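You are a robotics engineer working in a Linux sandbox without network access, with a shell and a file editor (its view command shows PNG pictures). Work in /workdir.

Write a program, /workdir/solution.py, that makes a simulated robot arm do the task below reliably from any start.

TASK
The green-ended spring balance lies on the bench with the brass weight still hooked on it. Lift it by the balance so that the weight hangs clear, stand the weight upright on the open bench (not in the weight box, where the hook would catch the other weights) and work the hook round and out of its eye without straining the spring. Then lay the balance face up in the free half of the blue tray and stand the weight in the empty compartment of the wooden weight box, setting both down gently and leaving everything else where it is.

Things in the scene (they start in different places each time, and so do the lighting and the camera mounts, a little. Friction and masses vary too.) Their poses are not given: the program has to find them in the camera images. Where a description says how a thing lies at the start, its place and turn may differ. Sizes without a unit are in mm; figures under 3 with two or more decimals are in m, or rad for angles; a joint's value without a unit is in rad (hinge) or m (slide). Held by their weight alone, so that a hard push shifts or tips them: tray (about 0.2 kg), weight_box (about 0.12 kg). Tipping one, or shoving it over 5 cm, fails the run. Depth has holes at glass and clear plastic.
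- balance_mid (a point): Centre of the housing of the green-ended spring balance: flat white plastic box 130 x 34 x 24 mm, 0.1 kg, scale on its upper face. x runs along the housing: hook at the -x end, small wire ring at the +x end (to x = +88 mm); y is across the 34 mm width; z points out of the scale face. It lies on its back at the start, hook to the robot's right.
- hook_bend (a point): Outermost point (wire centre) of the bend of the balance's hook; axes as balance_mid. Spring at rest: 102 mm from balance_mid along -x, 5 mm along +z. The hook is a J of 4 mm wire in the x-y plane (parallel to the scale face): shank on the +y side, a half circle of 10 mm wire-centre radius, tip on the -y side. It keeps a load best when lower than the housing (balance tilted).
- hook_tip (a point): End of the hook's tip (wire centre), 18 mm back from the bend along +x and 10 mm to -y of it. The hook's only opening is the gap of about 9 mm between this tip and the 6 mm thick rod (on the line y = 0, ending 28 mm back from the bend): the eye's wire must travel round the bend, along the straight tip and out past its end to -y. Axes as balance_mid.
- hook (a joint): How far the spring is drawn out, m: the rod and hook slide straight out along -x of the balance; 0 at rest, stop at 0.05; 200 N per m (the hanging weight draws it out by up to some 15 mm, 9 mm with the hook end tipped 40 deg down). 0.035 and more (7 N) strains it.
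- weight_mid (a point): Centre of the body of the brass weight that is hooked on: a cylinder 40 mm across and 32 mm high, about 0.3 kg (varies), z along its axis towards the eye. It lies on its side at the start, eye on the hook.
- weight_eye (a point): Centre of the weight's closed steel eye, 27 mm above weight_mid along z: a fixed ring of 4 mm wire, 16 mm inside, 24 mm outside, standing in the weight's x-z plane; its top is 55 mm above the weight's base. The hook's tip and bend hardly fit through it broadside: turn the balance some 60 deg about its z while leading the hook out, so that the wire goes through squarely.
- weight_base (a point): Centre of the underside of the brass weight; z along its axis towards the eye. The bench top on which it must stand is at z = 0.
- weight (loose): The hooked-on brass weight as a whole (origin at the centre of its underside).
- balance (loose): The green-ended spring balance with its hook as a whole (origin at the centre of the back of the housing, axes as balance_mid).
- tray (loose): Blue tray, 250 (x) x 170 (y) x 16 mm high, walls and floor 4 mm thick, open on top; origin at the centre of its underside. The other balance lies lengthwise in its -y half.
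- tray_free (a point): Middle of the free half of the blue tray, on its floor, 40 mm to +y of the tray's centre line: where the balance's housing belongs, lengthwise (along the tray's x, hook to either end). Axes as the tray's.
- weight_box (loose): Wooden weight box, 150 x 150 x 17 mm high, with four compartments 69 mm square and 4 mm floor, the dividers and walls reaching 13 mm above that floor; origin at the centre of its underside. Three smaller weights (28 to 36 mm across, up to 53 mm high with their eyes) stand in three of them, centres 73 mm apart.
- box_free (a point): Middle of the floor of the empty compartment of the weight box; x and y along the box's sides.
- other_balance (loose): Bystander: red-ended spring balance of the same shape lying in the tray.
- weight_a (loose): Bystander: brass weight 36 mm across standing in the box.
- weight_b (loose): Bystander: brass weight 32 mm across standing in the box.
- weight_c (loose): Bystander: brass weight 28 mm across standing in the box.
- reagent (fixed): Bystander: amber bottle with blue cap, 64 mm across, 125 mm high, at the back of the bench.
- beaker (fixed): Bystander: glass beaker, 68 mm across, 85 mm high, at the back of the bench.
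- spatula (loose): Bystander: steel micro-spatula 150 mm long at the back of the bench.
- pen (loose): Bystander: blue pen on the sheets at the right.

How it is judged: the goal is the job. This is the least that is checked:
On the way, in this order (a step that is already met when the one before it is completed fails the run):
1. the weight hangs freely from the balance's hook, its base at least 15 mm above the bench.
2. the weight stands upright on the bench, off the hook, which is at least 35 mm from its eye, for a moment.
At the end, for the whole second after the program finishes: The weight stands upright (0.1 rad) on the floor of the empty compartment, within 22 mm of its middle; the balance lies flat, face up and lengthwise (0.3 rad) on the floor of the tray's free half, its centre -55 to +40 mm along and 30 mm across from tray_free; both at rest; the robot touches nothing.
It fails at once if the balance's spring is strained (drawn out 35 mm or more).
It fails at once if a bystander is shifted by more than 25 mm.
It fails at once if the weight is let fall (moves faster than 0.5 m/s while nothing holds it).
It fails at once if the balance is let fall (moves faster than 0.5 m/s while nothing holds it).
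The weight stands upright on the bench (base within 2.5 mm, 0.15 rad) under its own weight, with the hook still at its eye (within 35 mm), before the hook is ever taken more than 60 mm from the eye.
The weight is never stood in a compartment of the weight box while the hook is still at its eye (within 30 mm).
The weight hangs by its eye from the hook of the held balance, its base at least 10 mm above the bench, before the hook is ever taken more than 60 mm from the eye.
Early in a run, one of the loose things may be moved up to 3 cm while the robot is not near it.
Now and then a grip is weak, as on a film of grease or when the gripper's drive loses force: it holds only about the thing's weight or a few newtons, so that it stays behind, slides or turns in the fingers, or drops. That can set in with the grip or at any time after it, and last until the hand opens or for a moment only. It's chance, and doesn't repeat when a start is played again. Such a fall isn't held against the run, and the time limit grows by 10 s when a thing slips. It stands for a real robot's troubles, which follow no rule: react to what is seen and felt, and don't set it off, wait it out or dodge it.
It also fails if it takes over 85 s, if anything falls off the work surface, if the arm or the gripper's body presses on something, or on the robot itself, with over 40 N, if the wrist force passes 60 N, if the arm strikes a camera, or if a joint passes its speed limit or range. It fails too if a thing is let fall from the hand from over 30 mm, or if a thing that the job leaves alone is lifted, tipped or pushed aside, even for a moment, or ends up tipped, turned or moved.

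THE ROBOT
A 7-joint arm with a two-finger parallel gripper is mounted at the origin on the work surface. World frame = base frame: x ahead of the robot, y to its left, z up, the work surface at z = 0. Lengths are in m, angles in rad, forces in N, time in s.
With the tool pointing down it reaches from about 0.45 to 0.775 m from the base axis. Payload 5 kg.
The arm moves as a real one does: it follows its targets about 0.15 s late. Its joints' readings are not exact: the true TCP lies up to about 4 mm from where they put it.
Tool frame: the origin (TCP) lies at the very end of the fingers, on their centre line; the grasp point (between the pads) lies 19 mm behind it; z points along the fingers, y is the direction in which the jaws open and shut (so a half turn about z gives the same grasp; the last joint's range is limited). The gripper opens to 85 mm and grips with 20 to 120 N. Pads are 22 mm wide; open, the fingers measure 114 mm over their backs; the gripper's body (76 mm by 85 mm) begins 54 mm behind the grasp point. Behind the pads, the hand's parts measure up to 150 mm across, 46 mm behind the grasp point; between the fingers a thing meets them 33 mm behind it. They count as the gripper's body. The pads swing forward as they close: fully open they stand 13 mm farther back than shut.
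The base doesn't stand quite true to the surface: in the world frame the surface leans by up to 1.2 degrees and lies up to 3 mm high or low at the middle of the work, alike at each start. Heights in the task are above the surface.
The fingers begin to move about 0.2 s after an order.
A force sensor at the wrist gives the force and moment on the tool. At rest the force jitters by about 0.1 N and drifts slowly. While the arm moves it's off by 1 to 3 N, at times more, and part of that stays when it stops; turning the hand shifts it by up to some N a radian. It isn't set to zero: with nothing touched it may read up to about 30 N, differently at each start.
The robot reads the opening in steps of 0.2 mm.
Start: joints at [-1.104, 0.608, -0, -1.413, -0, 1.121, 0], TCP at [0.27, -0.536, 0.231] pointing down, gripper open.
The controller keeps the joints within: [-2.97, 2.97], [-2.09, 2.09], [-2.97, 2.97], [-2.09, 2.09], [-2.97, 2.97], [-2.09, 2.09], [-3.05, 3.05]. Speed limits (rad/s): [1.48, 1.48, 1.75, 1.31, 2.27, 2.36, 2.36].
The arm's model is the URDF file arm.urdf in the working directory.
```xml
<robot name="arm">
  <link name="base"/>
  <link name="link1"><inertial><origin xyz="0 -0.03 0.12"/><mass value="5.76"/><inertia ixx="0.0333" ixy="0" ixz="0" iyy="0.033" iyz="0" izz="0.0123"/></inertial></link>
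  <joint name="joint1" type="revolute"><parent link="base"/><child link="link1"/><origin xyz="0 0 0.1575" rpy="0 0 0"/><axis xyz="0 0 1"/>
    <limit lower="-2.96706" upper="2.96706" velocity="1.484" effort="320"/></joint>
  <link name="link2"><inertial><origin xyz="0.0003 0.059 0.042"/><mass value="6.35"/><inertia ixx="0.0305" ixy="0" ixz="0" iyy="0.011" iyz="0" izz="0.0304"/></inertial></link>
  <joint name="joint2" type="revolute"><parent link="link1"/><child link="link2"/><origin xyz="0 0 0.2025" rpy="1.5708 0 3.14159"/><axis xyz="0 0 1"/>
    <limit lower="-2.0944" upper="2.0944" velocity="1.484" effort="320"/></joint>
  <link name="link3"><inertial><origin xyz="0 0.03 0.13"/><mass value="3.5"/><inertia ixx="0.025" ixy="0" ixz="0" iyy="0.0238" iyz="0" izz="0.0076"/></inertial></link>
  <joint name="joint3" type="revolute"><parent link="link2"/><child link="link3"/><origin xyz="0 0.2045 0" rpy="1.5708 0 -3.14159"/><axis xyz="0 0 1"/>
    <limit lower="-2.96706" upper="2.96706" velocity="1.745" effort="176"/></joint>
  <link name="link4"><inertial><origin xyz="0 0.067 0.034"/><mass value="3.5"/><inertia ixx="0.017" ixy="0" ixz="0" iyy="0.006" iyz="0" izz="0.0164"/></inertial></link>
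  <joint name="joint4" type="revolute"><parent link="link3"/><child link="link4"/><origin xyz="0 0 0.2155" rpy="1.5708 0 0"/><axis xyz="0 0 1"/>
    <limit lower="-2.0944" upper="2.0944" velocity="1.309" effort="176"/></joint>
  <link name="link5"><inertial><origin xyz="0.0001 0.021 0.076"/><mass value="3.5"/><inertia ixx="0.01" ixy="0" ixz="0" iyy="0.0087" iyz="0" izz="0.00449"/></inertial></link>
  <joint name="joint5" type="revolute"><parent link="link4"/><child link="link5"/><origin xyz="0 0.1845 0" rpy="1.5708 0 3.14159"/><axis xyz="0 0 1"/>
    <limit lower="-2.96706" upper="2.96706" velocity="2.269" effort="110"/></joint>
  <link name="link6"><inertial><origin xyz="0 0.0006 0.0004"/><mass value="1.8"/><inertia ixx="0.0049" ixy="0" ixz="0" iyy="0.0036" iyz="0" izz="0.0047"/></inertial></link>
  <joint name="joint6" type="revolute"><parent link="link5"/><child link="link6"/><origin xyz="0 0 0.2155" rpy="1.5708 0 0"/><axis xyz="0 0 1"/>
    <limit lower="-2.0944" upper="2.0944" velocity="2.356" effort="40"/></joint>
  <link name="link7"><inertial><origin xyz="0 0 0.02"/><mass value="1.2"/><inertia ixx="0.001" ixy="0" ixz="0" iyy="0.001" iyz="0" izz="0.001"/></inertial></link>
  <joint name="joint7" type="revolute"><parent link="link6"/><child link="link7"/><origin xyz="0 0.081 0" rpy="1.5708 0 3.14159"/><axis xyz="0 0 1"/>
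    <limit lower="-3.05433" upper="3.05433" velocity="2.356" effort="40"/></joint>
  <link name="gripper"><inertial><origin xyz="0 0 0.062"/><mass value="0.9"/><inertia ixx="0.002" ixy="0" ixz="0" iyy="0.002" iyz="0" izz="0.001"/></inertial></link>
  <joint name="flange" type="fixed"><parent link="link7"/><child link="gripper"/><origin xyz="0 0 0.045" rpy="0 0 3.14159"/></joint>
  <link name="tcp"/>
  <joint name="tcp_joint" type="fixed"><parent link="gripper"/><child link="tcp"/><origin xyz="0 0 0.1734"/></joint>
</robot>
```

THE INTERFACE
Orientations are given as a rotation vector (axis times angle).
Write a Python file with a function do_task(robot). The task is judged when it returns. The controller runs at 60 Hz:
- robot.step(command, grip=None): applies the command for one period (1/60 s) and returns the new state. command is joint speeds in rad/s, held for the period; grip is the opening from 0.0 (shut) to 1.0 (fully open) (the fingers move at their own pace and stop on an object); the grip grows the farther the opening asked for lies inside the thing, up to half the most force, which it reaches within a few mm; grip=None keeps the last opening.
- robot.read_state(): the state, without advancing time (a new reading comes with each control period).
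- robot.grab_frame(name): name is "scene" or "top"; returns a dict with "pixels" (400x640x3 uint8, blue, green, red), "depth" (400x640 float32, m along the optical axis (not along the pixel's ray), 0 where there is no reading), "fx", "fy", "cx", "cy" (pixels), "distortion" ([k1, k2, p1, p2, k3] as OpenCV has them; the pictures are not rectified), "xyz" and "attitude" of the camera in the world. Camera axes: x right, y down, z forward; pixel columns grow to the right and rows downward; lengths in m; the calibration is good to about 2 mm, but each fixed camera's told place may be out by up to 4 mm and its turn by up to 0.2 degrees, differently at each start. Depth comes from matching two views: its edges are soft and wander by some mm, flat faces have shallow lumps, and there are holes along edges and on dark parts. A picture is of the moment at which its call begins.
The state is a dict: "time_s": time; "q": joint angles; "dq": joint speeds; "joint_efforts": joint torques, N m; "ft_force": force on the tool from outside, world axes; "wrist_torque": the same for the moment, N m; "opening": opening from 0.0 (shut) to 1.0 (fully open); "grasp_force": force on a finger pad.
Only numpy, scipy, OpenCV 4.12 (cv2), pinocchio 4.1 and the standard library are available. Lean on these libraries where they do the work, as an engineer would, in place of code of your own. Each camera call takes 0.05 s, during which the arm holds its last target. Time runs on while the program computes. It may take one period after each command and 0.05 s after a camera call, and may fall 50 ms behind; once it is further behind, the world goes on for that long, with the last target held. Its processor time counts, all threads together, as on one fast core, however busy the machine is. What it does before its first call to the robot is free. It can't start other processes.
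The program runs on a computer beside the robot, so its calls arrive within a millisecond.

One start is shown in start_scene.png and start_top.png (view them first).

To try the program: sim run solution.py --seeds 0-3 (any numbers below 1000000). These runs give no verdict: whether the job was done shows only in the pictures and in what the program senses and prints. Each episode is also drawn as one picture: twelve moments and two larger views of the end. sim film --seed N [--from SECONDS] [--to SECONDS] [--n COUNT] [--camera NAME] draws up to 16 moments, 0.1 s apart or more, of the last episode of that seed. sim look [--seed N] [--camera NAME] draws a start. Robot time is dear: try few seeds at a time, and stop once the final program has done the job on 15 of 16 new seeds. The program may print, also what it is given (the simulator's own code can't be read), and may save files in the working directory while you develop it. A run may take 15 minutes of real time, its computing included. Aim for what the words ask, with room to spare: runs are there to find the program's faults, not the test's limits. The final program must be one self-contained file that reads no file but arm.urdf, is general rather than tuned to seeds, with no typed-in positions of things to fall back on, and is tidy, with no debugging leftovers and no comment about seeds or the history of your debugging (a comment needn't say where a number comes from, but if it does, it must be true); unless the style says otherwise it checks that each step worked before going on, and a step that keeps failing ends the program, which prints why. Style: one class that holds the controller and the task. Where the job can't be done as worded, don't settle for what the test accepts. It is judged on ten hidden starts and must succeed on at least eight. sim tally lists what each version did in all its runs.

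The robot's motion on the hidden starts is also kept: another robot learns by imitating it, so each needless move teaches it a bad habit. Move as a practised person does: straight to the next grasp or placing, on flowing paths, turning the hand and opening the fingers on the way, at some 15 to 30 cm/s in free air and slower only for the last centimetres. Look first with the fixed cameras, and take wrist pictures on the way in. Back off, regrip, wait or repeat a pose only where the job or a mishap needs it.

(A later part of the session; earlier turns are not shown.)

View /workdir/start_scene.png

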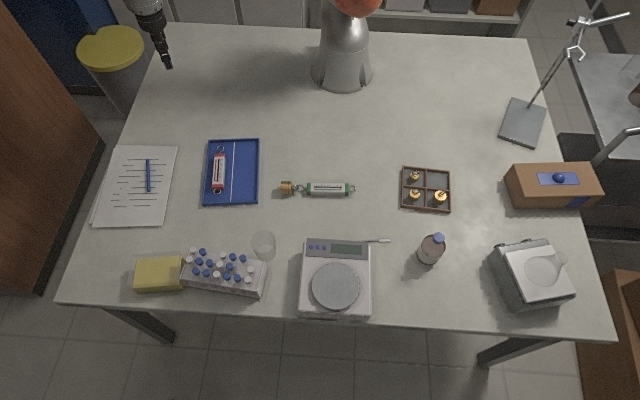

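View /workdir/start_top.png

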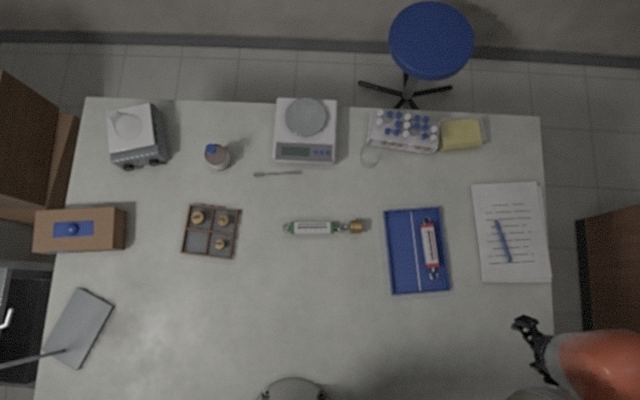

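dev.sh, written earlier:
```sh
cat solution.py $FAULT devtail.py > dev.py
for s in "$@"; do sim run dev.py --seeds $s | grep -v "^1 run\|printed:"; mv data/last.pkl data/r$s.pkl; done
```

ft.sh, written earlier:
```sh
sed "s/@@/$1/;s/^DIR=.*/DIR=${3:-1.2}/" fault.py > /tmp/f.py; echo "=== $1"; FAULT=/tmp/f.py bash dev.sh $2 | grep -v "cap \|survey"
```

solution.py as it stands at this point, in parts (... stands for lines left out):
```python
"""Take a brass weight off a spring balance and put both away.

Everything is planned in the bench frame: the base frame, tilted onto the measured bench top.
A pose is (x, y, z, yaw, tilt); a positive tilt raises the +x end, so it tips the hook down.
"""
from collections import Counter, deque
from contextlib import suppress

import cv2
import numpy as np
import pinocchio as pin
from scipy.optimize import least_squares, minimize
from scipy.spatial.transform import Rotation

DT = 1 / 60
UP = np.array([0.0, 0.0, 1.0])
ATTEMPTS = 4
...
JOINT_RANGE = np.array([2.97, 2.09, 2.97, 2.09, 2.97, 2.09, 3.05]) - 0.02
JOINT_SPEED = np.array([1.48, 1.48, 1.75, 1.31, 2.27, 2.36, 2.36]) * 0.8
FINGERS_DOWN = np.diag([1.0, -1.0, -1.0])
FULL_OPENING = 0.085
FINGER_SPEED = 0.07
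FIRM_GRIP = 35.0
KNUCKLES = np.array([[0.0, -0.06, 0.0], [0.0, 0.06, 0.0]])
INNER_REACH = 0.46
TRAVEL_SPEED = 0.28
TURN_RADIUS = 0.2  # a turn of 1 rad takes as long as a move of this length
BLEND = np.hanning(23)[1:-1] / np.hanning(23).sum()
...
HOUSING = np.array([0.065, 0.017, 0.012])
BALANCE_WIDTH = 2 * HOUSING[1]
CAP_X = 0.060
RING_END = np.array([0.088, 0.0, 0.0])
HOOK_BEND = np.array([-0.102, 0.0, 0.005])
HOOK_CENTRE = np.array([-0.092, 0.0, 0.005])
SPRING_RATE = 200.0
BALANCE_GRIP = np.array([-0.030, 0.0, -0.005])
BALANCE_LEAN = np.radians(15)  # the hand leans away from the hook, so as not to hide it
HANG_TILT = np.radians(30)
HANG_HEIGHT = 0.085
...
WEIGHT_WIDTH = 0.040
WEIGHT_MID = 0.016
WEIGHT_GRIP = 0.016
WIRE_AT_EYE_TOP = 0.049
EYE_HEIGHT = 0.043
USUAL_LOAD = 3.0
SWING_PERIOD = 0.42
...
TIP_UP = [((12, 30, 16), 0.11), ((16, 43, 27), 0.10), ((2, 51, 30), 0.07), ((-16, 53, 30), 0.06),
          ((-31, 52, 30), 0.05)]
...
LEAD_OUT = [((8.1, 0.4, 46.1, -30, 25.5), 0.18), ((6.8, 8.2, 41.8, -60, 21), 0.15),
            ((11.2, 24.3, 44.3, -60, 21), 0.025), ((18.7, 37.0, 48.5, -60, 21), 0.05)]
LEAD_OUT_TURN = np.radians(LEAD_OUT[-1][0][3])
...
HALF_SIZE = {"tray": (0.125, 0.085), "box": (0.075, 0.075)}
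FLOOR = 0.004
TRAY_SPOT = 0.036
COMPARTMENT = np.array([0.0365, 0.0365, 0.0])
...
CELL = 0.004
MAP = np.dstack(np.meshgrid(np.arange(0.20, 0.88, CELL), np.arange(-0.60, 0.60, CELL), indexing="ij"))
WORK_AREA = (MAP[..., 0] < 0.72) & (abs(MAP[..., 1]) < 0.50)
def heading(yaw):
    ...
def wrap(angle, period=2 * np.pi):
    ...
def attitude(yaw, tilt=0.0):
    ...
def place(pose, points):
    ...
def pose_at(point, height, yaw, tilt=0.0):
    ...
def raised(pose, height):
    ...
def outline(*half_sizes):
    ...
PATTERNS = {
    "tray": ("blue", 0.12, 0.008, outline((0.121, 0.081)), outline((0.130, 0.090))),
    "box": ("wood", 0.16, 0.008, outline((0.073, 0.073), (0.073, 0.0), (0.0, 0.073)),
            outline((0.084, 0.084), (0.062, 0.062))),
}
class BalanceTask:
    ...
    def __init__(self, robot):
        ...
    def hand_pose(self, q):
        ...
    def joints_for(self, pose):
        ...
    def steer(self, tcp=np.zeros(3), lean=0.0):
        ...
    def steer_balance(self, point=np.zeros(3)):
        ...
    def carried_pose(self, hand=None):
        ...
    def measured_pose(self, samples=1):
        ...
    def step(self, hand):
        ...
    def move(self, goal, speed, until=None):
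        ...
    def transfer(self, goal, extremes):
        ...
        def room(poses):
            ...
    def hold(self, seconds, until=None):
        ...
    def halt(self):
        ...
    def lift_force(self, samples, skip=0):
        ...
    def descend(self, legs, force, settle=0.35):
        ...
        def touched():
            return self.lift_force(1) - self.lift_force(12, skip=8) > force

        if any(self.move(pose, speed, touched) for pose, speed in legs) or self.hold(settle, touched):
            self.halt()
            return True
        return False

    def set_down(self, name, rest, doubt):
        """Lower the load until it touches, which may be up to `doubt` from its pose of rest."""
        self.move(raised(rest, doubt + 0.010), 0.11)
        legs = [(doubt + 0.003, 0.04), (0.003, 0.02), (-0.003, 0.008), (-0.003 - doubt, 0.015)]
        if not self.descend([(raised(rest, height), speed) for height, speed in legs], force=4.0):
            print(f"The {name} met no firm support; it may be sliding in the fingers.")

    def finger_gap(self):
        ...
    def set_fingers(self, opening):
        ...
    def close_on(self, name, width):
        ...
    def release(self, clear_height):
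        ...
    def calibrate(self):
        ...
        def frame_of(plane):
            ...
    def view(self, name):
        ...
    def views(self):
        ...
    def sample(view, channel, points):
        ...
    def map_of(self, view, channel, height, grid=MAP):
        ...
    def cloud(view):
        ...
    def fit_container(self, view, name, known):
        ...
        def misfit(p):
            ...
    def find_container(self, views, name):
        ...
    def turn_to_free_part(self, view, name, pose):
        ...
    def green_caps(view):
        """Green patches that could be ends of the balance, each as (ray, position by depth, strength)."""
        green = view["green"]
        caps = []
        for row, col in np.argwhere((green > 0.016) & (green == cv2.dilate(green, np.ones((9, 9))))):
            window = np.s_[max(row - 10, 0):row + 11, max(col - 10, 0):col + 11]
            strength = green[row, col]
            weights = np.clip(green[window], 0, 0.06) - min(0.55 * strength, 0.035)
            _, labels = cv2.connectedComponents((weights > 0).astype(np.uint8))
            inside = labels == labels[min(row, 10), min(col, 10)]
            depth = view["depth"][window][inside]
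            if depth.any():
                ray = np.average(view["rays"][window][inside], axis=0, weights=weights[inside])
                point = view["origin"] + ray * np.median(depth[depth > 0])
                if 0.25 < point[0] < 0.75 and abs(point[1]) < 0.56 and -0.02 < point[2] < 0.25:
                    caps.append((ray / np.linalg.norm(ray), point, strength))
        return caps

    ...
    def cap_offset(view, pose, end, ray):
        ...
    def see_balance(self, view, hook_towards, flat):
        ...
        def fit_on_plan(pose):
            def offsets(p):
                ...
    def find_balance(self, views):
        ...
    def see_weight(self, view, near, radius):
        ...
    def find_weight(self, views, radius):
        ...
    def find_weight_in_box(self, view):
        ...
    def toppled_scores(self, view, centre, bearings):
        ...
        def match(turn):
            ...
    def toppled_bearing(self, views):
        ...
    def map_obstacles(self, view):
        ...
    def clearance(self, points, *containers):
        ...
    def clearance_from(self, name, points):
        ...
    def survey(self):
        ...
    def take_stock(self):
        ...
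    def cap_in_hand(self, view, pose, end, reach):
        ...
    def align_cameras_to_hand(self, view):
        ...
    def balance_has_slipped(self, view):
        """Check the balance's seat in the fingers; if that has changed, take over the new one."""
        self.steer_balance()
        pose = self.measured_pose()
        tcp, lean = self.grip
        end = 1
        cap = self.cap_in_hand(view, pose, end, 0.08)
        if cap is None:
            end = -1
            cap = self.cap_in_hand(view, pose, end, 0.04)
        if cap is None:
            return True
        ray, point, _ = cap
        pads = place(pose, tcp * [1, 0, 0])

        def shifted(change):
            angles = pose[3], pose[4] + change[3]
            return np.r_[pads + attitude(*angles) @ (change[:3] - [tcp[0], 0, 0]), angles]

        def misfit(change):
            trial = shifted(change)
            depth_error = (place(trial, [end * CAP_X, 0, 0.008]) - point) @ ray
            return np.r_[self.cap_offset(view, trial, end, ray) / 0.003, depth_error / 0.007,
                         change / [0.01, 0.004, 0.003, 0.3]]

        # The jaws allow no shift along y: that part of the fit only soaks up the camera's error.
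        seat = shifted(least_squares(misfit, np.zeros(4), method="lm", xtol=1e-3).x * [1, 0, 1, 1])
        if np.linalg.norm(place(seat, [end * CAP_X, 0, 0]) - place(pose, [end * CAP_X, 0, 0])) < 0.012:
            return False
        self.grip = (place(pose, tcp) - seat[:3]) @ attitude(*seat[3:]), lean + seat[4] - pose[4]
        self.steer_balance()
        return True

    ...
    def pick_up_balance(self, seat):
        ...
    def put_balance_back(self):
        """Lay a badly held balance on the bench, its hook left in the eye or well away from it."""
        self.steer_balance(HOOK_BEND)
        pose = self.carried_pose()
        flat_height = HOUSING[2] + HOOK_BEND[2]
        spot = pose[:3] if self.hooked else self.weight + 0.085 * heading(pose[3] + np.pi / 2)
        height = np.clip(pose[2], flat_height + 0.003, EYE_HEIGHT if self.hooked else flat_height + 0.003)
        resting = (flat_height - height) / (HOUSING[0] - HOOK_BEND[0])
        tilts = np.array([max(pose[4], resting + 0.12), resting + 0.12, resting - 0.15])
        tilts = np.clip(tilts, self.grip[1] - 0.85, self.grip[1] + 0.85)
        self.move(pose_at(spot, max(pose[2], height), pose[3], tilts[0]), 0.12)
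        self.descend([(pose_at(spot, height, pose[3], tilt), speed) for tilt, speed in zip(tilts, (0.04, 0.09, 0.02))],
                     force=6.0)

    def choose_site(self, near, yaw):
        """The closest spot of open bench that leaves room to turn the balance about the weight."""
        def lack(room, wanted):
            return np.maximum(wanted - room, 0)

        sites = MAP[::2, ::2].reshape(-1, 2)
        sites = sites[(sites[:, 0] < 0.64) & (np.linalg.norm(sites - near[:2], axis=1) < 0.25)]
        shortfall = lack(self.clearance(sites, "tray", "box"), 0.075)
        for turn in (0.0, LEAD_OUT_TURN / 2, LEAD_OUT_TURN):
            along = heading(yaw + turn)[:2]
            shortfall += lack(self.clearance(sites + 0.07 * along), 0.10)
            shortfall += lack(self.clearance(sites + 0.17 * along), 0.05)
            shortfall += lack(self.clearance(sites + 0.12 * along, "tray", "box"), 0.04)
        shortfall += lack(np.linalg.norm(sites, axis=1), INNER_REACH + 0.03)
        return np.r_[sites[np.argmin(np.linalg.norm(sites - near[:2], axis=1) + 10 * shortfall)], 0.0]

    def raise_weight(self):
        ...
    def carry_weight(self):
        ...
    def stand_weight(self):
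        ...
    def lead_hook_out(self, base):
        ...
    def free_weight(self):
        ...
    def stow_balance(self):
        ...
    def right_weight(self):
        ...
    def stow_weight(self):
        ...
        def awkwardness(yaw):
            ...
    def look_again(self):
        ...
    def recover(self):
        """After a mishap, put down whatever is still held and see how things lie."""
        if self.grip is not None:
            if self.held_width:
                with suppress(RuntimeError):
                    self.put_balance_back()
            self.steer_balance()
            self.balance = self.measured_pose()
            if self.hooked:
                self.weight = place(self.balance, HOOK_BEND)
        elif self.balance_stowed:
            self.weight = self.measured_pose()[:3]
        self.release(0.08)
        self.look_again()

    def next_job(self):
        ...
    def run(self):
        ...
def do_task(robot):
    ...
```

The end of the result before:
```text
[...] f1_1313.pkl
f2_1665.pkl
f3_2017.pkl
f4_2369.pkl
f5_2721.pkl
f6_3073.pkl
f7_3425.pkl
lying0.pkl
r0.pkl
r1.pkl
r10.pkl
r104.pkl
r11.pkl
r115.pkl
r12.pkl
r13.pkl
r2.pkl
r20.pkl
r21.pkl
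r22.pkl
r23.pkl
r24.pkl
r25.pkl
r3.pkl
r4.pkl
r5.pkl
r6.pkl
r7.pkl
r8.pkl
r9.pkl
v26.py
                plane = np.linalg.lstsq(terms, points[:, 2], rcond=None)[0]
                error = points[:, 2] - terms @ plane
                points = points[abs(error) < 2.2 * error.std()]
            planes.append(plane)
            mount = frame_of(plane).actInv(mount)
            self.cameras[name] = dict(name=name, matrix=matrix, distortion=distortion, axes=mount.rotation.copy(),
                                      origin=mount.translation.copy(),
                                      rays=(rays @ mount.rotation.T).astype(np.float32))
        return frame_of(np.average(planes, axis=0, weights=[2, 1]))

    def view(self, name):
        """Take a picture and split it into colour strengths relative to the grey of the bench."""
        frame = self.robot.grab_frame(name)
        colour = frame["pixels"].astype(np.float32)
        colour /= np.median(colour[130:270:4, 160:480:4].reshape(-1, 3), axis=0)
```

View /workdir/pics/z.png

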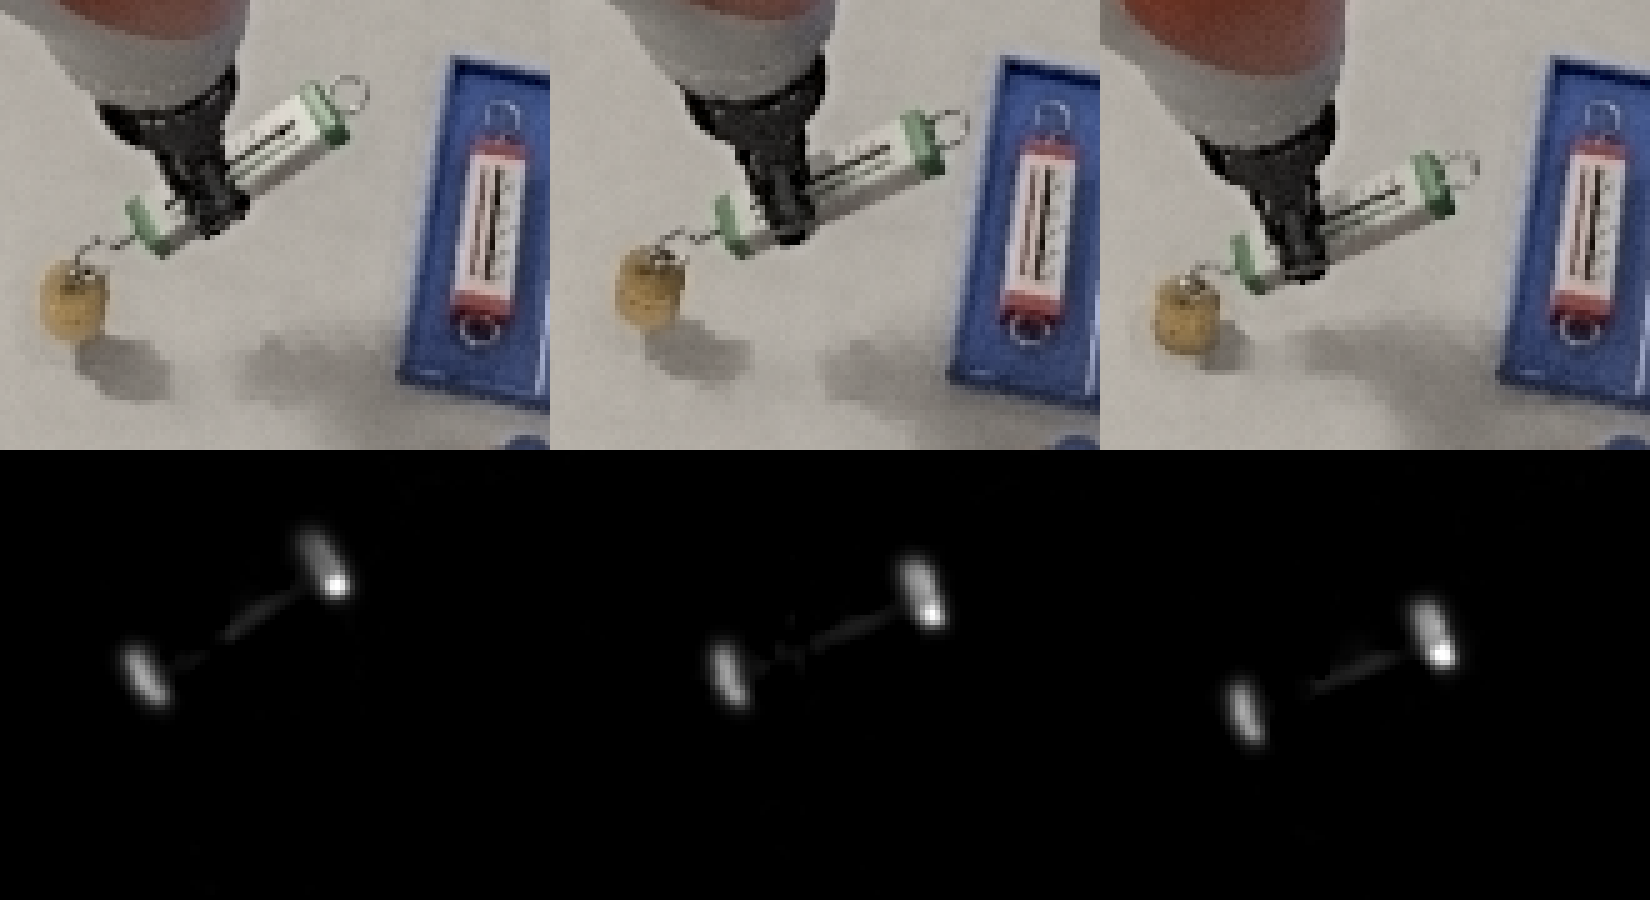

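```bash
cd /workdir && cat > /tmp/b.py <<'E'
import pickle,sys,numpy as np,cv2,glob
sys.path.insert(0,'.')
import solution as S, pinocchio as pin
from solution import *
np.set_printoptions(suppress=True,precision=1,linewidth=200)
def mk(f):
    def caps(view):
        green=view['green']; out=[]
        for row,col in np.argwhere((green>0.016)&(green==cv2.dilate(green,np.ones((9,9))))):
            w=np.s_[max(row-10,0):row+11,max(col-10,0):col+11]; s=green[row,col]
            weights=f(green[w],s,view['light'][w])
            _,lab=cv2.connectedComponents((weights>0).astype(np.uint8)); ins=lab==lab[min(row,10),min(col,10)]
            dep=view['depth'][w][ins]
            if dep.any():
                ray=np.average(view['rays'][w][ins],axis=0,weights=weights[ins]); p=view['origin']+ray*np.median(dep[dep>0])
                if 0.25<p[0]<0.75 and abs(p[1])<.56 and -.02<p[2]<.25: out.append((ray/np.linalg.norm(ray),p,s))
        return out
    return caps
V={'old':lambda g,s,l:np.clip(g,0,.06)-min(.55*s,.035),
   'c35':lambda g,s,l:np.clip(g,0,.035)-min(.55*s,.02),
   'c30':lambda g,s,l:np.clip(g,0,.03)-min(.55*s,.016),
   'c45':lambda g,s,l:np.clip(g,0,.045)-min(.55*s,.022)}
res={k:[] for k in V}; sv={k:[] for k in V}
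for fn in sorted(glob.glob('data/r*.pkl')):
    d=pickle.load(open(fn,'rb'))
    class R:
        def read_state(s): return dict(q=d['shots'][0][2])
        def grab_frame(s,n): return s.f if getattr(s,'f',None) else [x[3] for x in d['shots'] if x[0]==n][0]
    L=d['log']
    for k,f in V.items():
        r=R(); c=S.BalanceTask(r); c.green_caps=mk(f); c.survey(); sv[k].append(c.balance*[1e3,1e3,1e3,57.3,0]); first=True; row=[]
        for n,t,q,fr in d['shots']:
            st=L[np.searchsorted(L[:,0],t-1e-4).clip(0,len(L)-1)]
            if n!='scene' or t<3: continue
            if not(st[15]>30 and abs(st[14]*.085-.033)<.003):
                if not first: break
                continue
            r.f=fr; v=c.view(n); c.grip=BALANCE_GRIP,BALANCE_LEAN; c.history.append(dict(q=q))
            if first: c.align_cameras_to_hand(v); first=False; continue
            c.steer_balance(); pose=c.measured_pose(); cap=c.cap_in_hand(v,pose,1,.08)
            if cap is None: continue
            row.append(np.linalg.norm(c.cap_offset(v,pose,1,cap[0]))*1e3)
        res[k]+=[(fn,row)]
for i,(fn,_) in enumerate(res['old']):
    print(fn[5:-4].ljust(5),' | '.join(str(np.array(res[k][i][1])).ljust(27) for k in V), (sv['c35'][i]-sv['old'][i])[[0,1,3]])
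d=pickle.load(open('data/r104.pkl','rb')); L=d['log']
def lever(t0,t1):
    a=L[np.searchsorted(L[:,0],t0)-3:][:6].mean(0); b=L[np.searchsorted(L[:,0],t1)]
    F,M=(b-a)[8:11],(b-a)[11:14]; h=c.hand_pose(b[1:8]); y=heading(h[3]+np.pi/2)
    print('F',F,'M',M*1e3,'arm mm',np.cross(F,M)/(F@F)@attitude(h[3])*1e3,'tilt',np.degrees(h[4]))
lever(9.4,9.6); lever(9.4,9.65)
E
python3 /tmp/b.py
```

```text
r0    []                          | []                          | []                          | []                          [0.2 0.2 0.1]
r1    [4.2 3.1 4.2 3.5 3.  3.8 5.9 4.9] | [4.  3.  4.7 3.6 3.1 4.1 5.4 5.2] | [4.6 3.6 5.9 4.3 3.7 5.5 6.7 5.8] | [4.1 3.1 4.1 3.5 3.1 3.6 5.5 5. ] [-0.4  0.1  0.3]
r10   [4.2 3.4 3.9 1.1 1.3]       | [3.9 3.3 3.8 1.5 1.6]       | [3.8 3.2 3.8 1.6 1.6]       | [4.  3.3 3.8 1.3 1.4]       [ 0.1  0.1 -0. ]
r104  [14.2]                      | [7.5]                       | [6.2]                       | [9.3]                       [ 0.1 -0.1 -0.2]
r11   []                          | []                          | []                          | []                          [-0.4 -0.1 -0.3]
r115  [2.8 2.6 2.8 2.  2. ]       | [2.7 2.3 2.4 2.4 2.5]       | [2.7 2.4 2.3 2.4 2.6]       | [2.7 2.5 2.5 2.3 2.3]       [-0.2 -0.1 -0.2]
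r12   []                          | []                          | []                          | []                          [ 0.3 -0.  -0.1]
r13   [3.7 3.7 3.3 3.4 1.9]       | [3.4 3.4 3.  3.1 2.2]       | [3.4 3.3 2.9 2.9 2.2]       | [3.5 3.5 3.2 3.1 2.2]       [-0.2 -0.  -0.2]
r2    [2.3 2.3 2.1 1.4 1.1]       | [2.  1.9 2.5 1.8 1.6]       | [1.9 1.9 2.6 1.9 1.8]       | [2.1 2.  2.3 1.7 1.4]       [-0.2  0.2  0. ]
r20   [2.1 2.4 3.5 1.6 1.9]       | [2.3 2.1 3.6 2.2 2.5]       | [2.3 2.1 3.7 2.3 2.7]       | [2.2 2.2 3.6 2.  2.3]       [-0.3 -0.1 -0. ]
r21   [3.8 4.1 2.1 2.  1. ]       | [3.7 4.2 2.2 2.3 0.8]       | [3.7 4.2 2.1 2.2 0.7]       | [3.8 4.1 2.1 2.3 0.8]       [ 0.1 -0.  -0. ]
r22   [2.4 1.8 3.  2.9 3.3]       | [2.7 2.4 3.  2.6 3.1]       | [2.7 2.5 2.9 2.7 3.1]       | [2.6 2.2 3.  2.7 3.1]       [ 0.2 -0.  -0.4]
r23   [2.9 3.3 5.3 2.5 2.5]       | [3.  3.3 5.  2.3 2.4]       | [2.8 3.2 5.  2.3 2.4]       | [2.8 3.2 5.  2.3 2.3]       [ 0.2 -0.  -0.1]
r24   [6.  6.2 5.2 5.9 5.9]       | [6.1 6.3 4.7 6.  5.8]       | [6.3 6.4 4.6 6.1 5.8]       | [6.1 6.3 4.8 5.9 5.9]       [-0.1  0.  -0.3]
r25   [5.4 4.8 5.6 6.8 7.3]       | [5.7 5.2 7.1 7.1 7. ]       | [6.7 5.9 8.2 7.3 7.2]       | [5.6 5.1 6.4 7.2 7.1]       [-0.2 -0.1  0. ]
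r3    []                          | []                          | []                          | []                          [-0.1  0.2  0.1]
r4    [4.  3.8 5.8 4.  4.3]       | [4.3 4.2 5.3 3.6 4. ]       | [4.3 4.1 5.2 3.6 4.2]       | [4.1 4.1 5.4 3.6 4.1]       [-0.1 -0.1 -0.3]
r5    [2.1 2.3 4.3]               | [2.  2.2 3.9]               | [1.9 2.1 3.8]               | [2.  2.2 4. ]               [-0.3  0.   0. ]
r6    [3.3 3.9 6.6 6.1 6.6]       | [2.3 2.8 5.2 5.2 5.6]       | [2.2 2.6 4.9 5.  5.4]       | [2.6 3.1 5.7 5.4 5.9]       [-0.5 -0.1 -0.4]
r7    [3.8 3.6]                   | [3.6 3.5]                   | [3.7 3.6]                   | [3.7 3.5]                   [0. 0. 0.]
r8    [6.8 8.5 6.  5.5 4.6]       | [2.4 3.  4.9 5.4 4.2]       | [1.9 2.3 4.8 5.5 4.2]       | [3.4 4.1 5.1 5.5 4.3]       [ 0.1 -0.1 -0.2]
r9    []                          | []                          | []                          | []                          [-0.1  0.  -0.3]
F [ 0.8 -1.8  8.9] M [-348.9 -181.1    0.8] arm mm [-42.1   0.8  -9.1] tilt 14.797139913841335
F [ 1.4 -1.9  8.4] M [-631.4 -313.8   11.5] arm mm [-77.8   3.3 -21.8] tilt 14.69522928200531
```

```bash
cd /workdir && cat > /tmp/e.py <<'E'
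exec(open('ed.py').read())
rep("""            weights = np.clip(green[window], 0, 0.06) - min(0.55 * strength, 0.035)
""","""            # Capped low, so that a face paled by glare counts about as much as one in shade.
            weights = np.clip(green[window], 0, 0.035) - min(0.55 * strength, 0.02)
""")
rep('''    def set_down(self, name''','''    def touch_offset(self):
        """Where in plan, from the TCP, the touch that has just ended a descent pushes up."""
        before = np.mean([state["wrist_torque"] for state in list(self.history)[-21:-9]], axis=0)
        return np.cross(UP, self.state["wrist_torque"] - before) / (self.lift_force(1) - self.lift_force(12, skip=9))

    def set_down(self, name''')
between("        resting = (flat_height - height)","    def choose_site","""        for _ in range(ATTEMPTS):
            resting = (flat_height - height) / (HOUSING[0] - HOOK_BEND[0])
            tilts = np.array([max(pose[4], resting + 0.12), resting + 0.12, resting - 0.2])
            tilts = np.clip(tilts, self.grip[1] - 0.85, self.grip[1] + 0.85)
            self.move(pose_at(spot, max(pose[2], height), pose[3], tilts[0]), 0.12)
            legs = [(pose_at(spot, height, pose[3], tilt), speed) for tilt, speed in zip(tilts, (0.04, 0.09, 0.03))]
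            if not self.descend(legs, force=6.0) or self.touch_offset() @ heading(pose[3]) > -0.015:
                return
            # Only the hook end has landed: ease it off and go on lowering the other end.
            pose = raised(self.carried_pose(), 0.004)
            spot, height = pose[:3], pose[2]
            self.move(pose, 0.04)
            self.hold(0.25)

""")
rep("change / [0.01, 0.004, 0.003, 0.3]","change / [0.01, 0.006, 0.003, 0.3]")
rep("only soaks up the camera's error.","only soaks up glare and the camera's error.")
save()
E
python3 /tmp/e.py
cat >> fault.py <<'E'
_F0=FAULT
def FAULT(c):
    _F0(c)
    if MODE.startswith('false'):
        n=int(MODE[5]); f=c.balance_has_slipped; k=[0]
        def w(v):
            k[0]+=1
            if k[0]!=n: return f(v)
            tcp,lean=c.grip; c.grip=tcp,lean+DIR; c.steer_balance(); print('  FAULT',MODE,DIR); return True
        c.balance_has_slipped=w
    g=c.touch_offset
    def to():
        r=g(); print('  touch along',round(r@heading(c.carried_pose()[3])*1e3)); return r
    c.touch_offset=to
E
sed -i '0,/^DIR=1.2/{/^DIR=1.2/d}' fault.py; echo 'DIR=1.2' >> fault.py
bash dev.sh 104 | head -8; bash ft.sh false1 104 -0.19;  sim tally | tail -2
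```

```text
seed 104: ran (42.83 s, 0.33 s of it while the program computed)
  peaks (forces smoothed over 0.04 s; joint_speed as a share of its limit): {'wrist_N': 13.6, 'joint_speed': 0.78}
      0.0-0.0 survey (([578.1, 122. ,  12. , 118.4,   0. ]), [([496.1, 318.1,   0. ,  -8.5,   0. ]), ([ 545. , -340.4,    0. ,   73.8,    0. ])])
      3.7-4.2 descend (False, ([578.1, 122. ,  12. , 118.4,   0. ]))
          cap -1 ([-0.9, -2.3, -1.4], -1.3)
          cap 1 ([3.5, 0.8, 0.3], 3.6)
          cap 1 ([2.5, 0.4, 0.1], 3.8)
      8.0-9.4 stand_weight !! the weight does not stand as it should
=== false1
seed 104: ran (36.86 s, 0.23 s of it while the program computed)
  peaks (forces smoothed over 0.04 s; joint_speed as a share of its limit): {'wrist_N': 13.21, 'joint_speed': 0.79}
      3.7-4.3 descend (False, ([578.1, 122. ,  12. , 118.4,   0. ]))
      FAULT false1 -0.19
      7.1-8.0 carry_weight !! the balance slipped in the fingers
    Mishap: the balance slipped in the fingers.
      8.1-9.6 descend (True, ([593.4,  20.3,  51.5, 118.4,  19.1]))
      touch along -46
      10.0-12.9 descend (True, ([593.3,  20.3,  55.5, 118.4, -20. ]))
      touch along 44
      8.0-12.9 put_balance_back None
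      14.8-14.8 take_stock (([545.8, 108.3,  19.2, 116.6,  -6.5]), ([594.6,  20. ,  16. ]), ([ 72., 314.,  16.]))
      16.2-16.8 descend (False, ([545.8, 108.3,  19.2, 116.6,  -6.5]))
      20.1-22.4 stand_weight [591.7  16.3   0.5 116.6   0. ]
      22.4-25.3 lead_hook_out True
      26.6-27.8 descend (True, ([512.2, 353.6,  16.6,  -8.4,  -0. ]))
      30.3-30.9 descend (False, ([591.7,  15.8,   0. ,  28.8,   0. ]))
      32.9-34.2 descend (True, ([ 521.8, -294.1,    4.9,   28.8,   -0. ]))
      35.5-35.5 toppled_bearing None
      35.5-35.5 take_stock (([509.8, 354.6,  16. ,  -8.7,   0. ]), ([ 522.4, -290.9,   20. ]), ([ 1. ,  5.2, 20. ]))
    Done: the balance lies in the tray and the weight stands in the box.
seed 104 drawn, picture: /workdir/pics/film_71_104.png
version 29, dev.py: 1 runs, on seeds 104; peak wrist force 13 N, highest fall 0 mm, largest shift of a thing to be left alone 0 mm
The program as it stands hasn't run.
```

```bash
cd /workdir && sim tally | tail -4; bash dev.sh 104; python3 -c "
import pickle,numpy as np
np.set_printoptions(suppress=True,precision=2,linewidth=200)
L=pickle.load(open('data/r104.pkl','rb'))['log']; m=(L[:,0]>7.4)&(L[:,0]<10.6); print(L[m][::3][:,[0,8,9,10,15]])"
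```

```text
version 27, dev.py: 2 runs, on seeds 104,115; peak wrist force 15 N, highest fall 40 mm, largest shift of a thing to be left alone 0 mm
version 28, dev.py: 1 runs, on seeds 104; peak wrist force 14 N, highest fall 39 mm, largest shift of a thing to be left alone 0 mm
version 29, dev.py: 1 runs, on seeds 104; peak wrist force 13 N, highest fall 0 mm, largest shift of a thing to be left alone 0 mm
The program as it stands hasn't run.
seed 104: ran (24.22 s, 0.28 s of it while the program computed)
  peaks (forces smoothed over 0.04 s; joint_speed as a share of its limit): {'wrist_N': 14.07, 'joint_speed': 0.8}
      0.0-0.0 survey (([578.1, 122. ,  12. , 118.4,   0. ]), [([496.1, 318.1,   0. ,  -8.5,   0. ]), ([ 545. , -340.4,    0. ,   73.8,    0. ])])
      3.7-4.3 descend (False, ([578.1, 122. ,  12. , 118.4,   0. ]))
          cap -1 ([-0.9, -2.4, -1.5], -0.8)
          cap 1 ([2.5, 6.2, 3.1], -3.1)
          cap 1 ([3.2, 5.2, 2.5], -2.8)
      8.0-10.0 stand_weight [597.2  13.1   3.6 118.4   0. ]
      10.0-12.8 lead_hook_out True
          cap 1 ([3.0, 2.9, 0.2], -3.3)
          cap 1 ([0.7, 0.8, -0.3], -8.3)
      14.2-15.1 descend (True, ([513.2, 354.1,  19.7,  -8.6,  -0. ]))
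      17.6-18.1 descend (False, ([598.9,  10.9,   0. ,  29.1,   0. ]))
      20.2-21.5 descend (True, ([ 522.4, -293.9,    4.8,   29.1,   -0. ]))
      22.8-22.8 toppled_bearing None
      22.8-22.8 take_stock (([511.4, 354.5,  16. ,  -9.4,   1.4]), ([ 523.7, -290.3,   20. ]), ([ 1.3,  5.3, 20. ]))
    Done: the balance lies in the tray and the weight stands in the box.
seed 104 drawn, picture: /workdir/pics/film_72_104.png
[[  7.41   0.74 -10.36   8.76  59.63]
 [  7.46   1.12 -10.27   8.81  59.63]
 [  7.51   1.36 -10.41   8.92  59.63]
 [  7.56   1.12 -10.47   8.49  59.63]
 [  7.61   1.52 -10.32   8.41  59.64]
 [  7.66   1.05 -10.71   8.01  59.64]
 [  7.71   1.19 -10.86   8.26  59.64]
 [  7.76   0.48 -10.13   7.67  59.64]
 [  7.81   0.44  -9.35   8.03  59.64]
 [  7.86   0.28  -9.56   8.43  59.64]
 [  7.91   0.48  -9.82   8.2   59.64]
 [  7.96  -0.21  -9.8    7.99  59.65]
 [  8.06  -0.22 -10.09   8.23  59.65]
 [  8.11  -0.35 -10.12   8.16  59.64]
 [  8.16   0.45 -10.16   8.38  59.64]
 [  8.21   0.39 -10.02   8.63  59.64]
 [  8.26  -0.06 -10.14   8.73  59.64]
 [  8.31   0.13 -10.09   8.55  59.64]
 [  8.36  -0.01 -10.24   8.45  59.64]
 [  8.41   0.35 -10.24   8.34  59.64]
 [  8.46   0.12 -10.48   8.36  59.64]
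 [  8.51   0.23 -10.36   8.17  59.64]
 [  8.56   0.9  -10.05   8.75  59.64]
 [  8.61   0.58 -10.18   8.35  59.64]
 [  8.66   0.31  -9.81   8.19  59.64]
 [  8.71   0.1   -9.98   7.72  59.64]
 [  8.76   0.14  -9.81   7.95  59.64]
 [  8.81   0.16  -9.77   7.83  59.64]
 [  8.86   0.04 -10.28   7.56  59.64]
 [  8.91   0.47  -9.77   7.89  59.64]
 [  8.96   0.21  -9.87   8.16  59.64]
 [  9.01   0.21  -9.82   8.46  59.64]
 [  9.06   0.58 -10.26   8.03  59.64]
 [  9.11   0.42 -10.19   8.39  59.64]
 [  9.16   0.32 -10.5    8.43  59.64]
 [  9.21   0.62 -10.2    8.64  59.64]
 [  9.26   0.84 -10.09   8.67  59.64]
 [  9.31   0.3   -9.89   8.35  59.64]
 [  9.36  -0.02  -9.93   8.06  59.64]
 [  9.41   0.03 -10.98   9.48  59.95]
 [  9.46   0.5  -10.39  10.02  59.62]
 [  9.51   0.49 -10.46  10.75  13.38]
 [  9.56   0.06 -10.25  11.04   8.93]
 [  9.61   0.07 -10.13  10.62  65.8 ]
 [  9.66   0.78 -10.14  10.56  65.8 ]
 [  9.71   0.51 -10.32  10.81  65.8 ]
 [  9.76   0.62 -10.18  10.65  65.8 ]
 [  9.86   0.76 -10.22  10.62  65.8 ]
 [  9.91   0.57 -10.24  10.6   65.8 ]
 [  9.96   0.48 -10.29  10.76  65.8 ]
 [ 10.01   0.46 -10.26  10.73  65.8 ]
 [ 10.06   0.29 -10.24  10.83  65.8 ]
 [ 10.11   0.39 -10.41  10.9   65.8 ]
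 [ 10.16   0.31 -10.31  11.3   65.8 ]
 [ 10.21   0.38 -10.23  10.62  65.81]
 [ 10.26   0.34 -10.17  11.63  65.84]
 [ 10.31   0.03 -10.67  11.62  65.88]
 [ 10.36   0.73 -10.44  11.07  65.92]
 [ 10.41   0.94  -9.96  10.43  65.94]
 [ 10.46   1.43 -10.16  10.99  65.95]
 [ 10.51   0.72  -9.92  11.25  65.96]
 [ 10.56   1.26  -9.44  10.46  65.97]]
```

View /workdir/pics/film_70_104.png

```bash
cd /workdir && ls -t pics | head -5; sim tally | tail -4
```

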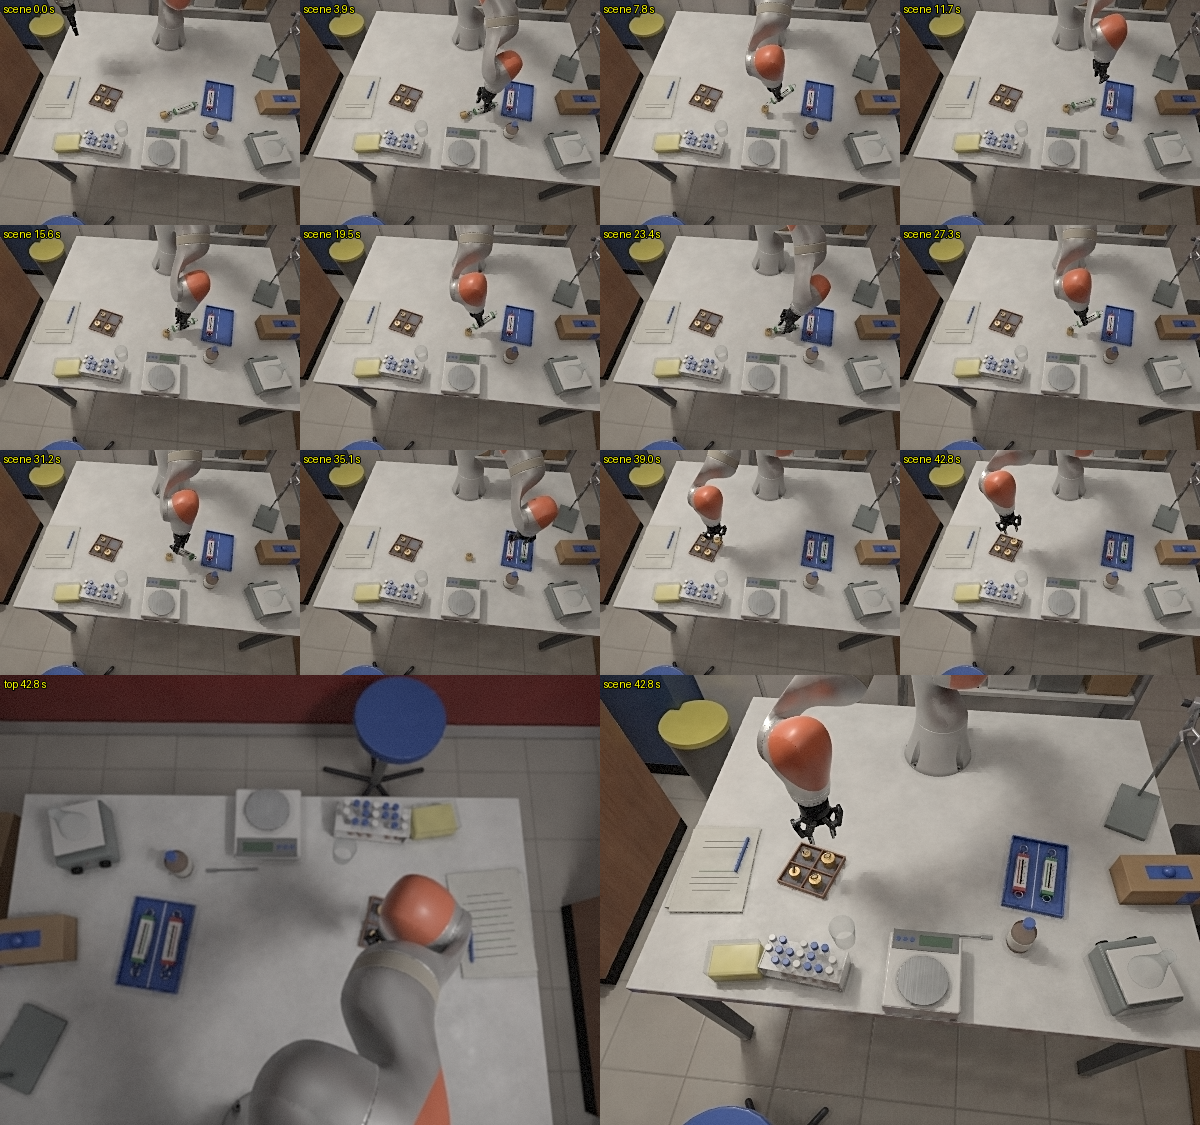

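```text
film_72_104.png
film_71_104.png
film_70_104.png
z.png
film_69_115.png
version 27, dev.py: 2 runs, on seeds 104,115; peak wrist force 15 N, highest fall 40 mm, largest shift of a thing to be left alone 0 mm
version 28, dev.py: 2 runs, on seeds 104; peak wrist force 14 N, highest fall 39 mm, largest shift of a thing to be left alone 0 mm
version 29, dev.py: 1 runs, on seeds 104; peak wrist force 13 N, highest fall 0 mm, largest shift of a thing to be left alone 0 mm
The program as it stands hasn't run.
```

```bash
cd /workdir && cat > /tmp/e.py <<'E'
exec(open('ed.py').read())
rep("""            if not self.descend(legs, force=6.0) or self.touch_offset() @ heading(pose[3]) > -0.015:
                return
""","""            if not self.descend(legs, force=6.0) or place(self.carried_pose(), -HOOK_BEND)[2] < 0.022:
                return
            if self.touch_offset() @ heading(pose[3]) > 0.025:
                return
""")
rep("""                with suppress(RuntimeError):
                    self.put_balance_back()
""","""                try:
                    self.put_balance_back()
                except RuntimeError as mishap:
                    print(f"Mishap while putting the balance back: {mishap}.")
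""")
rep("from contextlib import suppress\n","")
save()
E
python3 /tmp/e.py; grep -n suppress solution.py
cat >> fault.py <<'E'
_F1=FAULT
def FAULT(c):
    _F1(c)
    if MODE=='low':
        f=c.stand_weight; k=[0]
        def w():
            k[0]+=1
            if k[0]==1: tcp,lean=c.grip; c.grip=tcp-[0,0,DIR],lean; print('  FAULT low',DIR)
            return f()
        c.stand_weight=w
E
for a in "low 104 0.012" "false1 22 0.2" "false3 23 -0.19" "hang 24"; do bash ft.sh $a; sim tally | tail -2 | head -1; done
```

```text
=== low
seed 104: ran (34.13 s, 0.33 s of it while the program computed)
  peaks (forces smoothed over 0.04 s; joint_speed as a share of its limit): {'wrist_N': 13.34, 'joint_speed': 0.71}
      3.7-4.3 descend (False, ([578.1, 122. ,  12. , 118.4,   0. ]))
      FAULT low 0.012
      8.0-9.5 stand_weight !! the balance slipped in the fingers
    Mishap: the balance slipped in the fingers.
      9.5-10.1 descend (True, ([599.4,   9.2,  62.2, 118.4,  18. ]))
      touch along 47
      9.5-10.1 put_balance_back None
      11.8-11.8 take_stock (([565.1, 116.4,  19.4, 105.5,  -6. ]), ([593.8,  19.1,  16. ]), ([ 71.2, 313.1,  16. ]))
      13.3-13.8 descend (False, ([565.1, 116.4,  19.4, 105.5,  -6. ]))
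      17.2-19.6 stand_weight [584.3  14.5  -0.6 105.5   0. ]
      19.6-22.5 lead_hook_out True
      23.9-25.0 descend (True, ([512.9, 354. ,  17. ,  -8.6,  -0. ]))
      27.6-28.1 descend (False, ([585.3,  14.4,   0. ,  29.2,   0. ]))
      30.2-31.5 descend (True, ([ 522. , -294.2,    4.9,   29.2,   -0. ]))
      32.7-32.7 toppled_bearing None
      32.7-32.7 take_stock (([512.1, 354.2,  16. ,  -8.4,   1. ]), ([ 523.4, -290.8,   20. ]), ([ 1.2,  4.4, 20. ]))
    Done: the balance lies in the tray and the weight stands in the box.
seed 104 drawn, picture: /workdir/pics/film_73_104.png
version 30, dev.py: 1 runs, on seeds 104; peak wrist force 13 N, highest fall 41 mm, largest shift of a thing to be left alone 0 mm
=== false1
seed 22: ran (39.86 s, 0.26 s of it while the program computed)
  peaks (forces smoothed over 0.04 s; joint_speed as a share of its limit): {'wrist_N': 13.62, 'joint_speed': 0.79}
      3.9-4.4 descend (False, ([615.8, 167.7,  12. , 124. ,   0. ]))
      FAULT false1 0.2
      7.3-8.3 carry_weight !! the balance slipped in the fingers
    Mishap: the balance slipped in the fingers.
      8.3-11.3 descend (True, ([593.9,  76.5,  42.7, 124. ,  -3. ]))
      touch along -32
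      11.6-12.2 descend (True, ([593.8,  76.5,  46.5, 124. ,  -4.8]))
      touch along -53
      12.6-13.2 descend (True, ([593.7,  76.5,  50.4, 124. ,  -6.5]))
      touch along -51
      13.6-14.2 descend (True, ([593.6,  76.5,  54.2, 124.1,  -8.1]))
      touch along -51
      8.3-14.6 put_balance_back None
      16.4-16.4 take_stock (([538.6, 163.9,  17.6, 125.3,  -7.2]), ([598.8,  76.9,  16. ]), ([ 158.1, -254.7,   16. ]))
      17.8-18.4 descend (False, ([538.6, 163.9,  17.6, 125.3,  -7.2]))
      21.8-24.0 stand_weight [592.2  71.6  -0.  125.3   0. ]
      24.0-26.9 lead_hook_out True
      28.9-30.3 descend (True, ([ 622.7, -327.5,   15.5,    3.4,   -0. ]))
      33.0-33.5 descend (False, ([592.3,  72. ,   0. ,  15.6,   0. ]))
      35.9-37.2 descend (True, ([440.2, 333.2,   4.9,  15.6,  -0. ]))
      38.4-38.4 toppled_bearing None
      38.4-38.4 take_stock (([ 620.1, -326.3,   16. ,    3.7,   -0.2]), ([444.7, 331.6,  20. ]), ([ 4.7,  0.2, 20. ]))
    Done: the balance lies in the tray and the weight stands in the box.
seed 22 drawn, picture: /workdir/pics/film_74_22.png
version 31, dev.py: 1 runs, on seeds 22; peak wrist force 14 N, highest fall 7 mm, largest shift of a thing to be left alone 0 mm
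=== false3
seed 23: ran (34.36 s, 0.36 s of it while the program computed)
  peaks (forces smoothed over 0.04 s; joint_speed as a share of its limit): {'wrist_N': 16.88, 'joint_speed': 0.53}
      3.7-4.3 descend (False, ([452.1, 182.1,  12. , 112.5,   0. ]))
      8.0-10.2 stand_weight [503.6  56.9   0.8 112.5   0. ]
      10.2-13.1 lead_hook_out True
      FAULT false3 -0.19
    Mishap: the balance slipped in the fingers.
      13.4-16.2 descend (True, ([436. , 108.8,  20. ,  52.5,   5.5]))
      touch along 23
      16.5-17.5 descend (True, ([436. , 108.8,  24. ,  52.5,  -0.4]))
      13.1-17.5 put_balance_back None
      19.3-19.3 toppled_bearing None
      19.3-19.3 take_stock (([499.4, 188.8,  12. ,  50.2,   0. ]), ([503.3,  56.6,  16. ]), ([-10. , 388.1,  16. ]))
      20.7-21.3 descend (False, ([499.4, 188.8,  12. ,  50.2,   0. ]))
      23.8-25.0 descend (True, ([474.7, 436.4,  17.1,  -8.6,  -0. ]))
      27.6-28.1 descend (False, ([503.3,  56.5,   0. ,  -6.2,   0. ]))
      30.5-31.7 descend (True, ([ 513.3, -331.4,    5.6,   -6.2,   -0. ]))
      32.9-32.9 toppled_bearing None
      32.9-32.9 take_stock (([476.6, 436.4,  16. ,  -9.6,   0.9]), ([ 514.3, -327.3,   20. ]), ([-0.6,  6.4, 20. ]))
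    Done: the balance lies in the tray and the weight stands in the box.
seed 23 drawn, picture: /workdir/pics/film_75_23.png
version 32, dev.py: 1 runs, on seeds 23; peak wrist force 17 N, highest fall 4 mm, largest shift of a thing to be left alone 0 mm
=== hang
seed 24: ran (24.99 s, 0.21 s of it while the program computed)
  peaks (forces smoothed over 0.04 s; joint_speed as a share of its limit): {'wrist_N': 17.89, 'joint_speed': 0.68}
      3.5-4.0 descend (False, ([425.2, 106.9,  12. , 120.9,   0. ]))
      FAULT hang
      7.8-9.8 stand_weight [492.9  -3.    3.6 120.9   0. ]
      9.8-12.6 lead_hook_out True
      14.5-15.6 descend (True, ([ 490.2, -356.2,   17. ,    0. ,   -0. ]))
      18.1-18.7 descend (False, ([493.7,  -5.5,   0. , -29.6,   0. ]))
      21.2-22.4 descend (True, ([603.4, 325.7,   6.1, -29.6,  -0. ]))
      23.6-23.6 toppled_bearing None
      23.6-23.6 take_stock (([ 484.5, -354.1,   16. ,   -0.7,    0.5]), ([609.4, 327. ,  20. ]), ([ 6.3,  0.9, 20. ]))
    Done: the balance lies in the tray and the weight stands in the box.
seed 24 drawn, picture: /workdir/pics/film_76_24.png
version 33, dev.py: 1 runs, on seeds 24; peak wrist force 18 N, highest fall 0 mm, largest shift of a thing to be left alone 0 mm
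```

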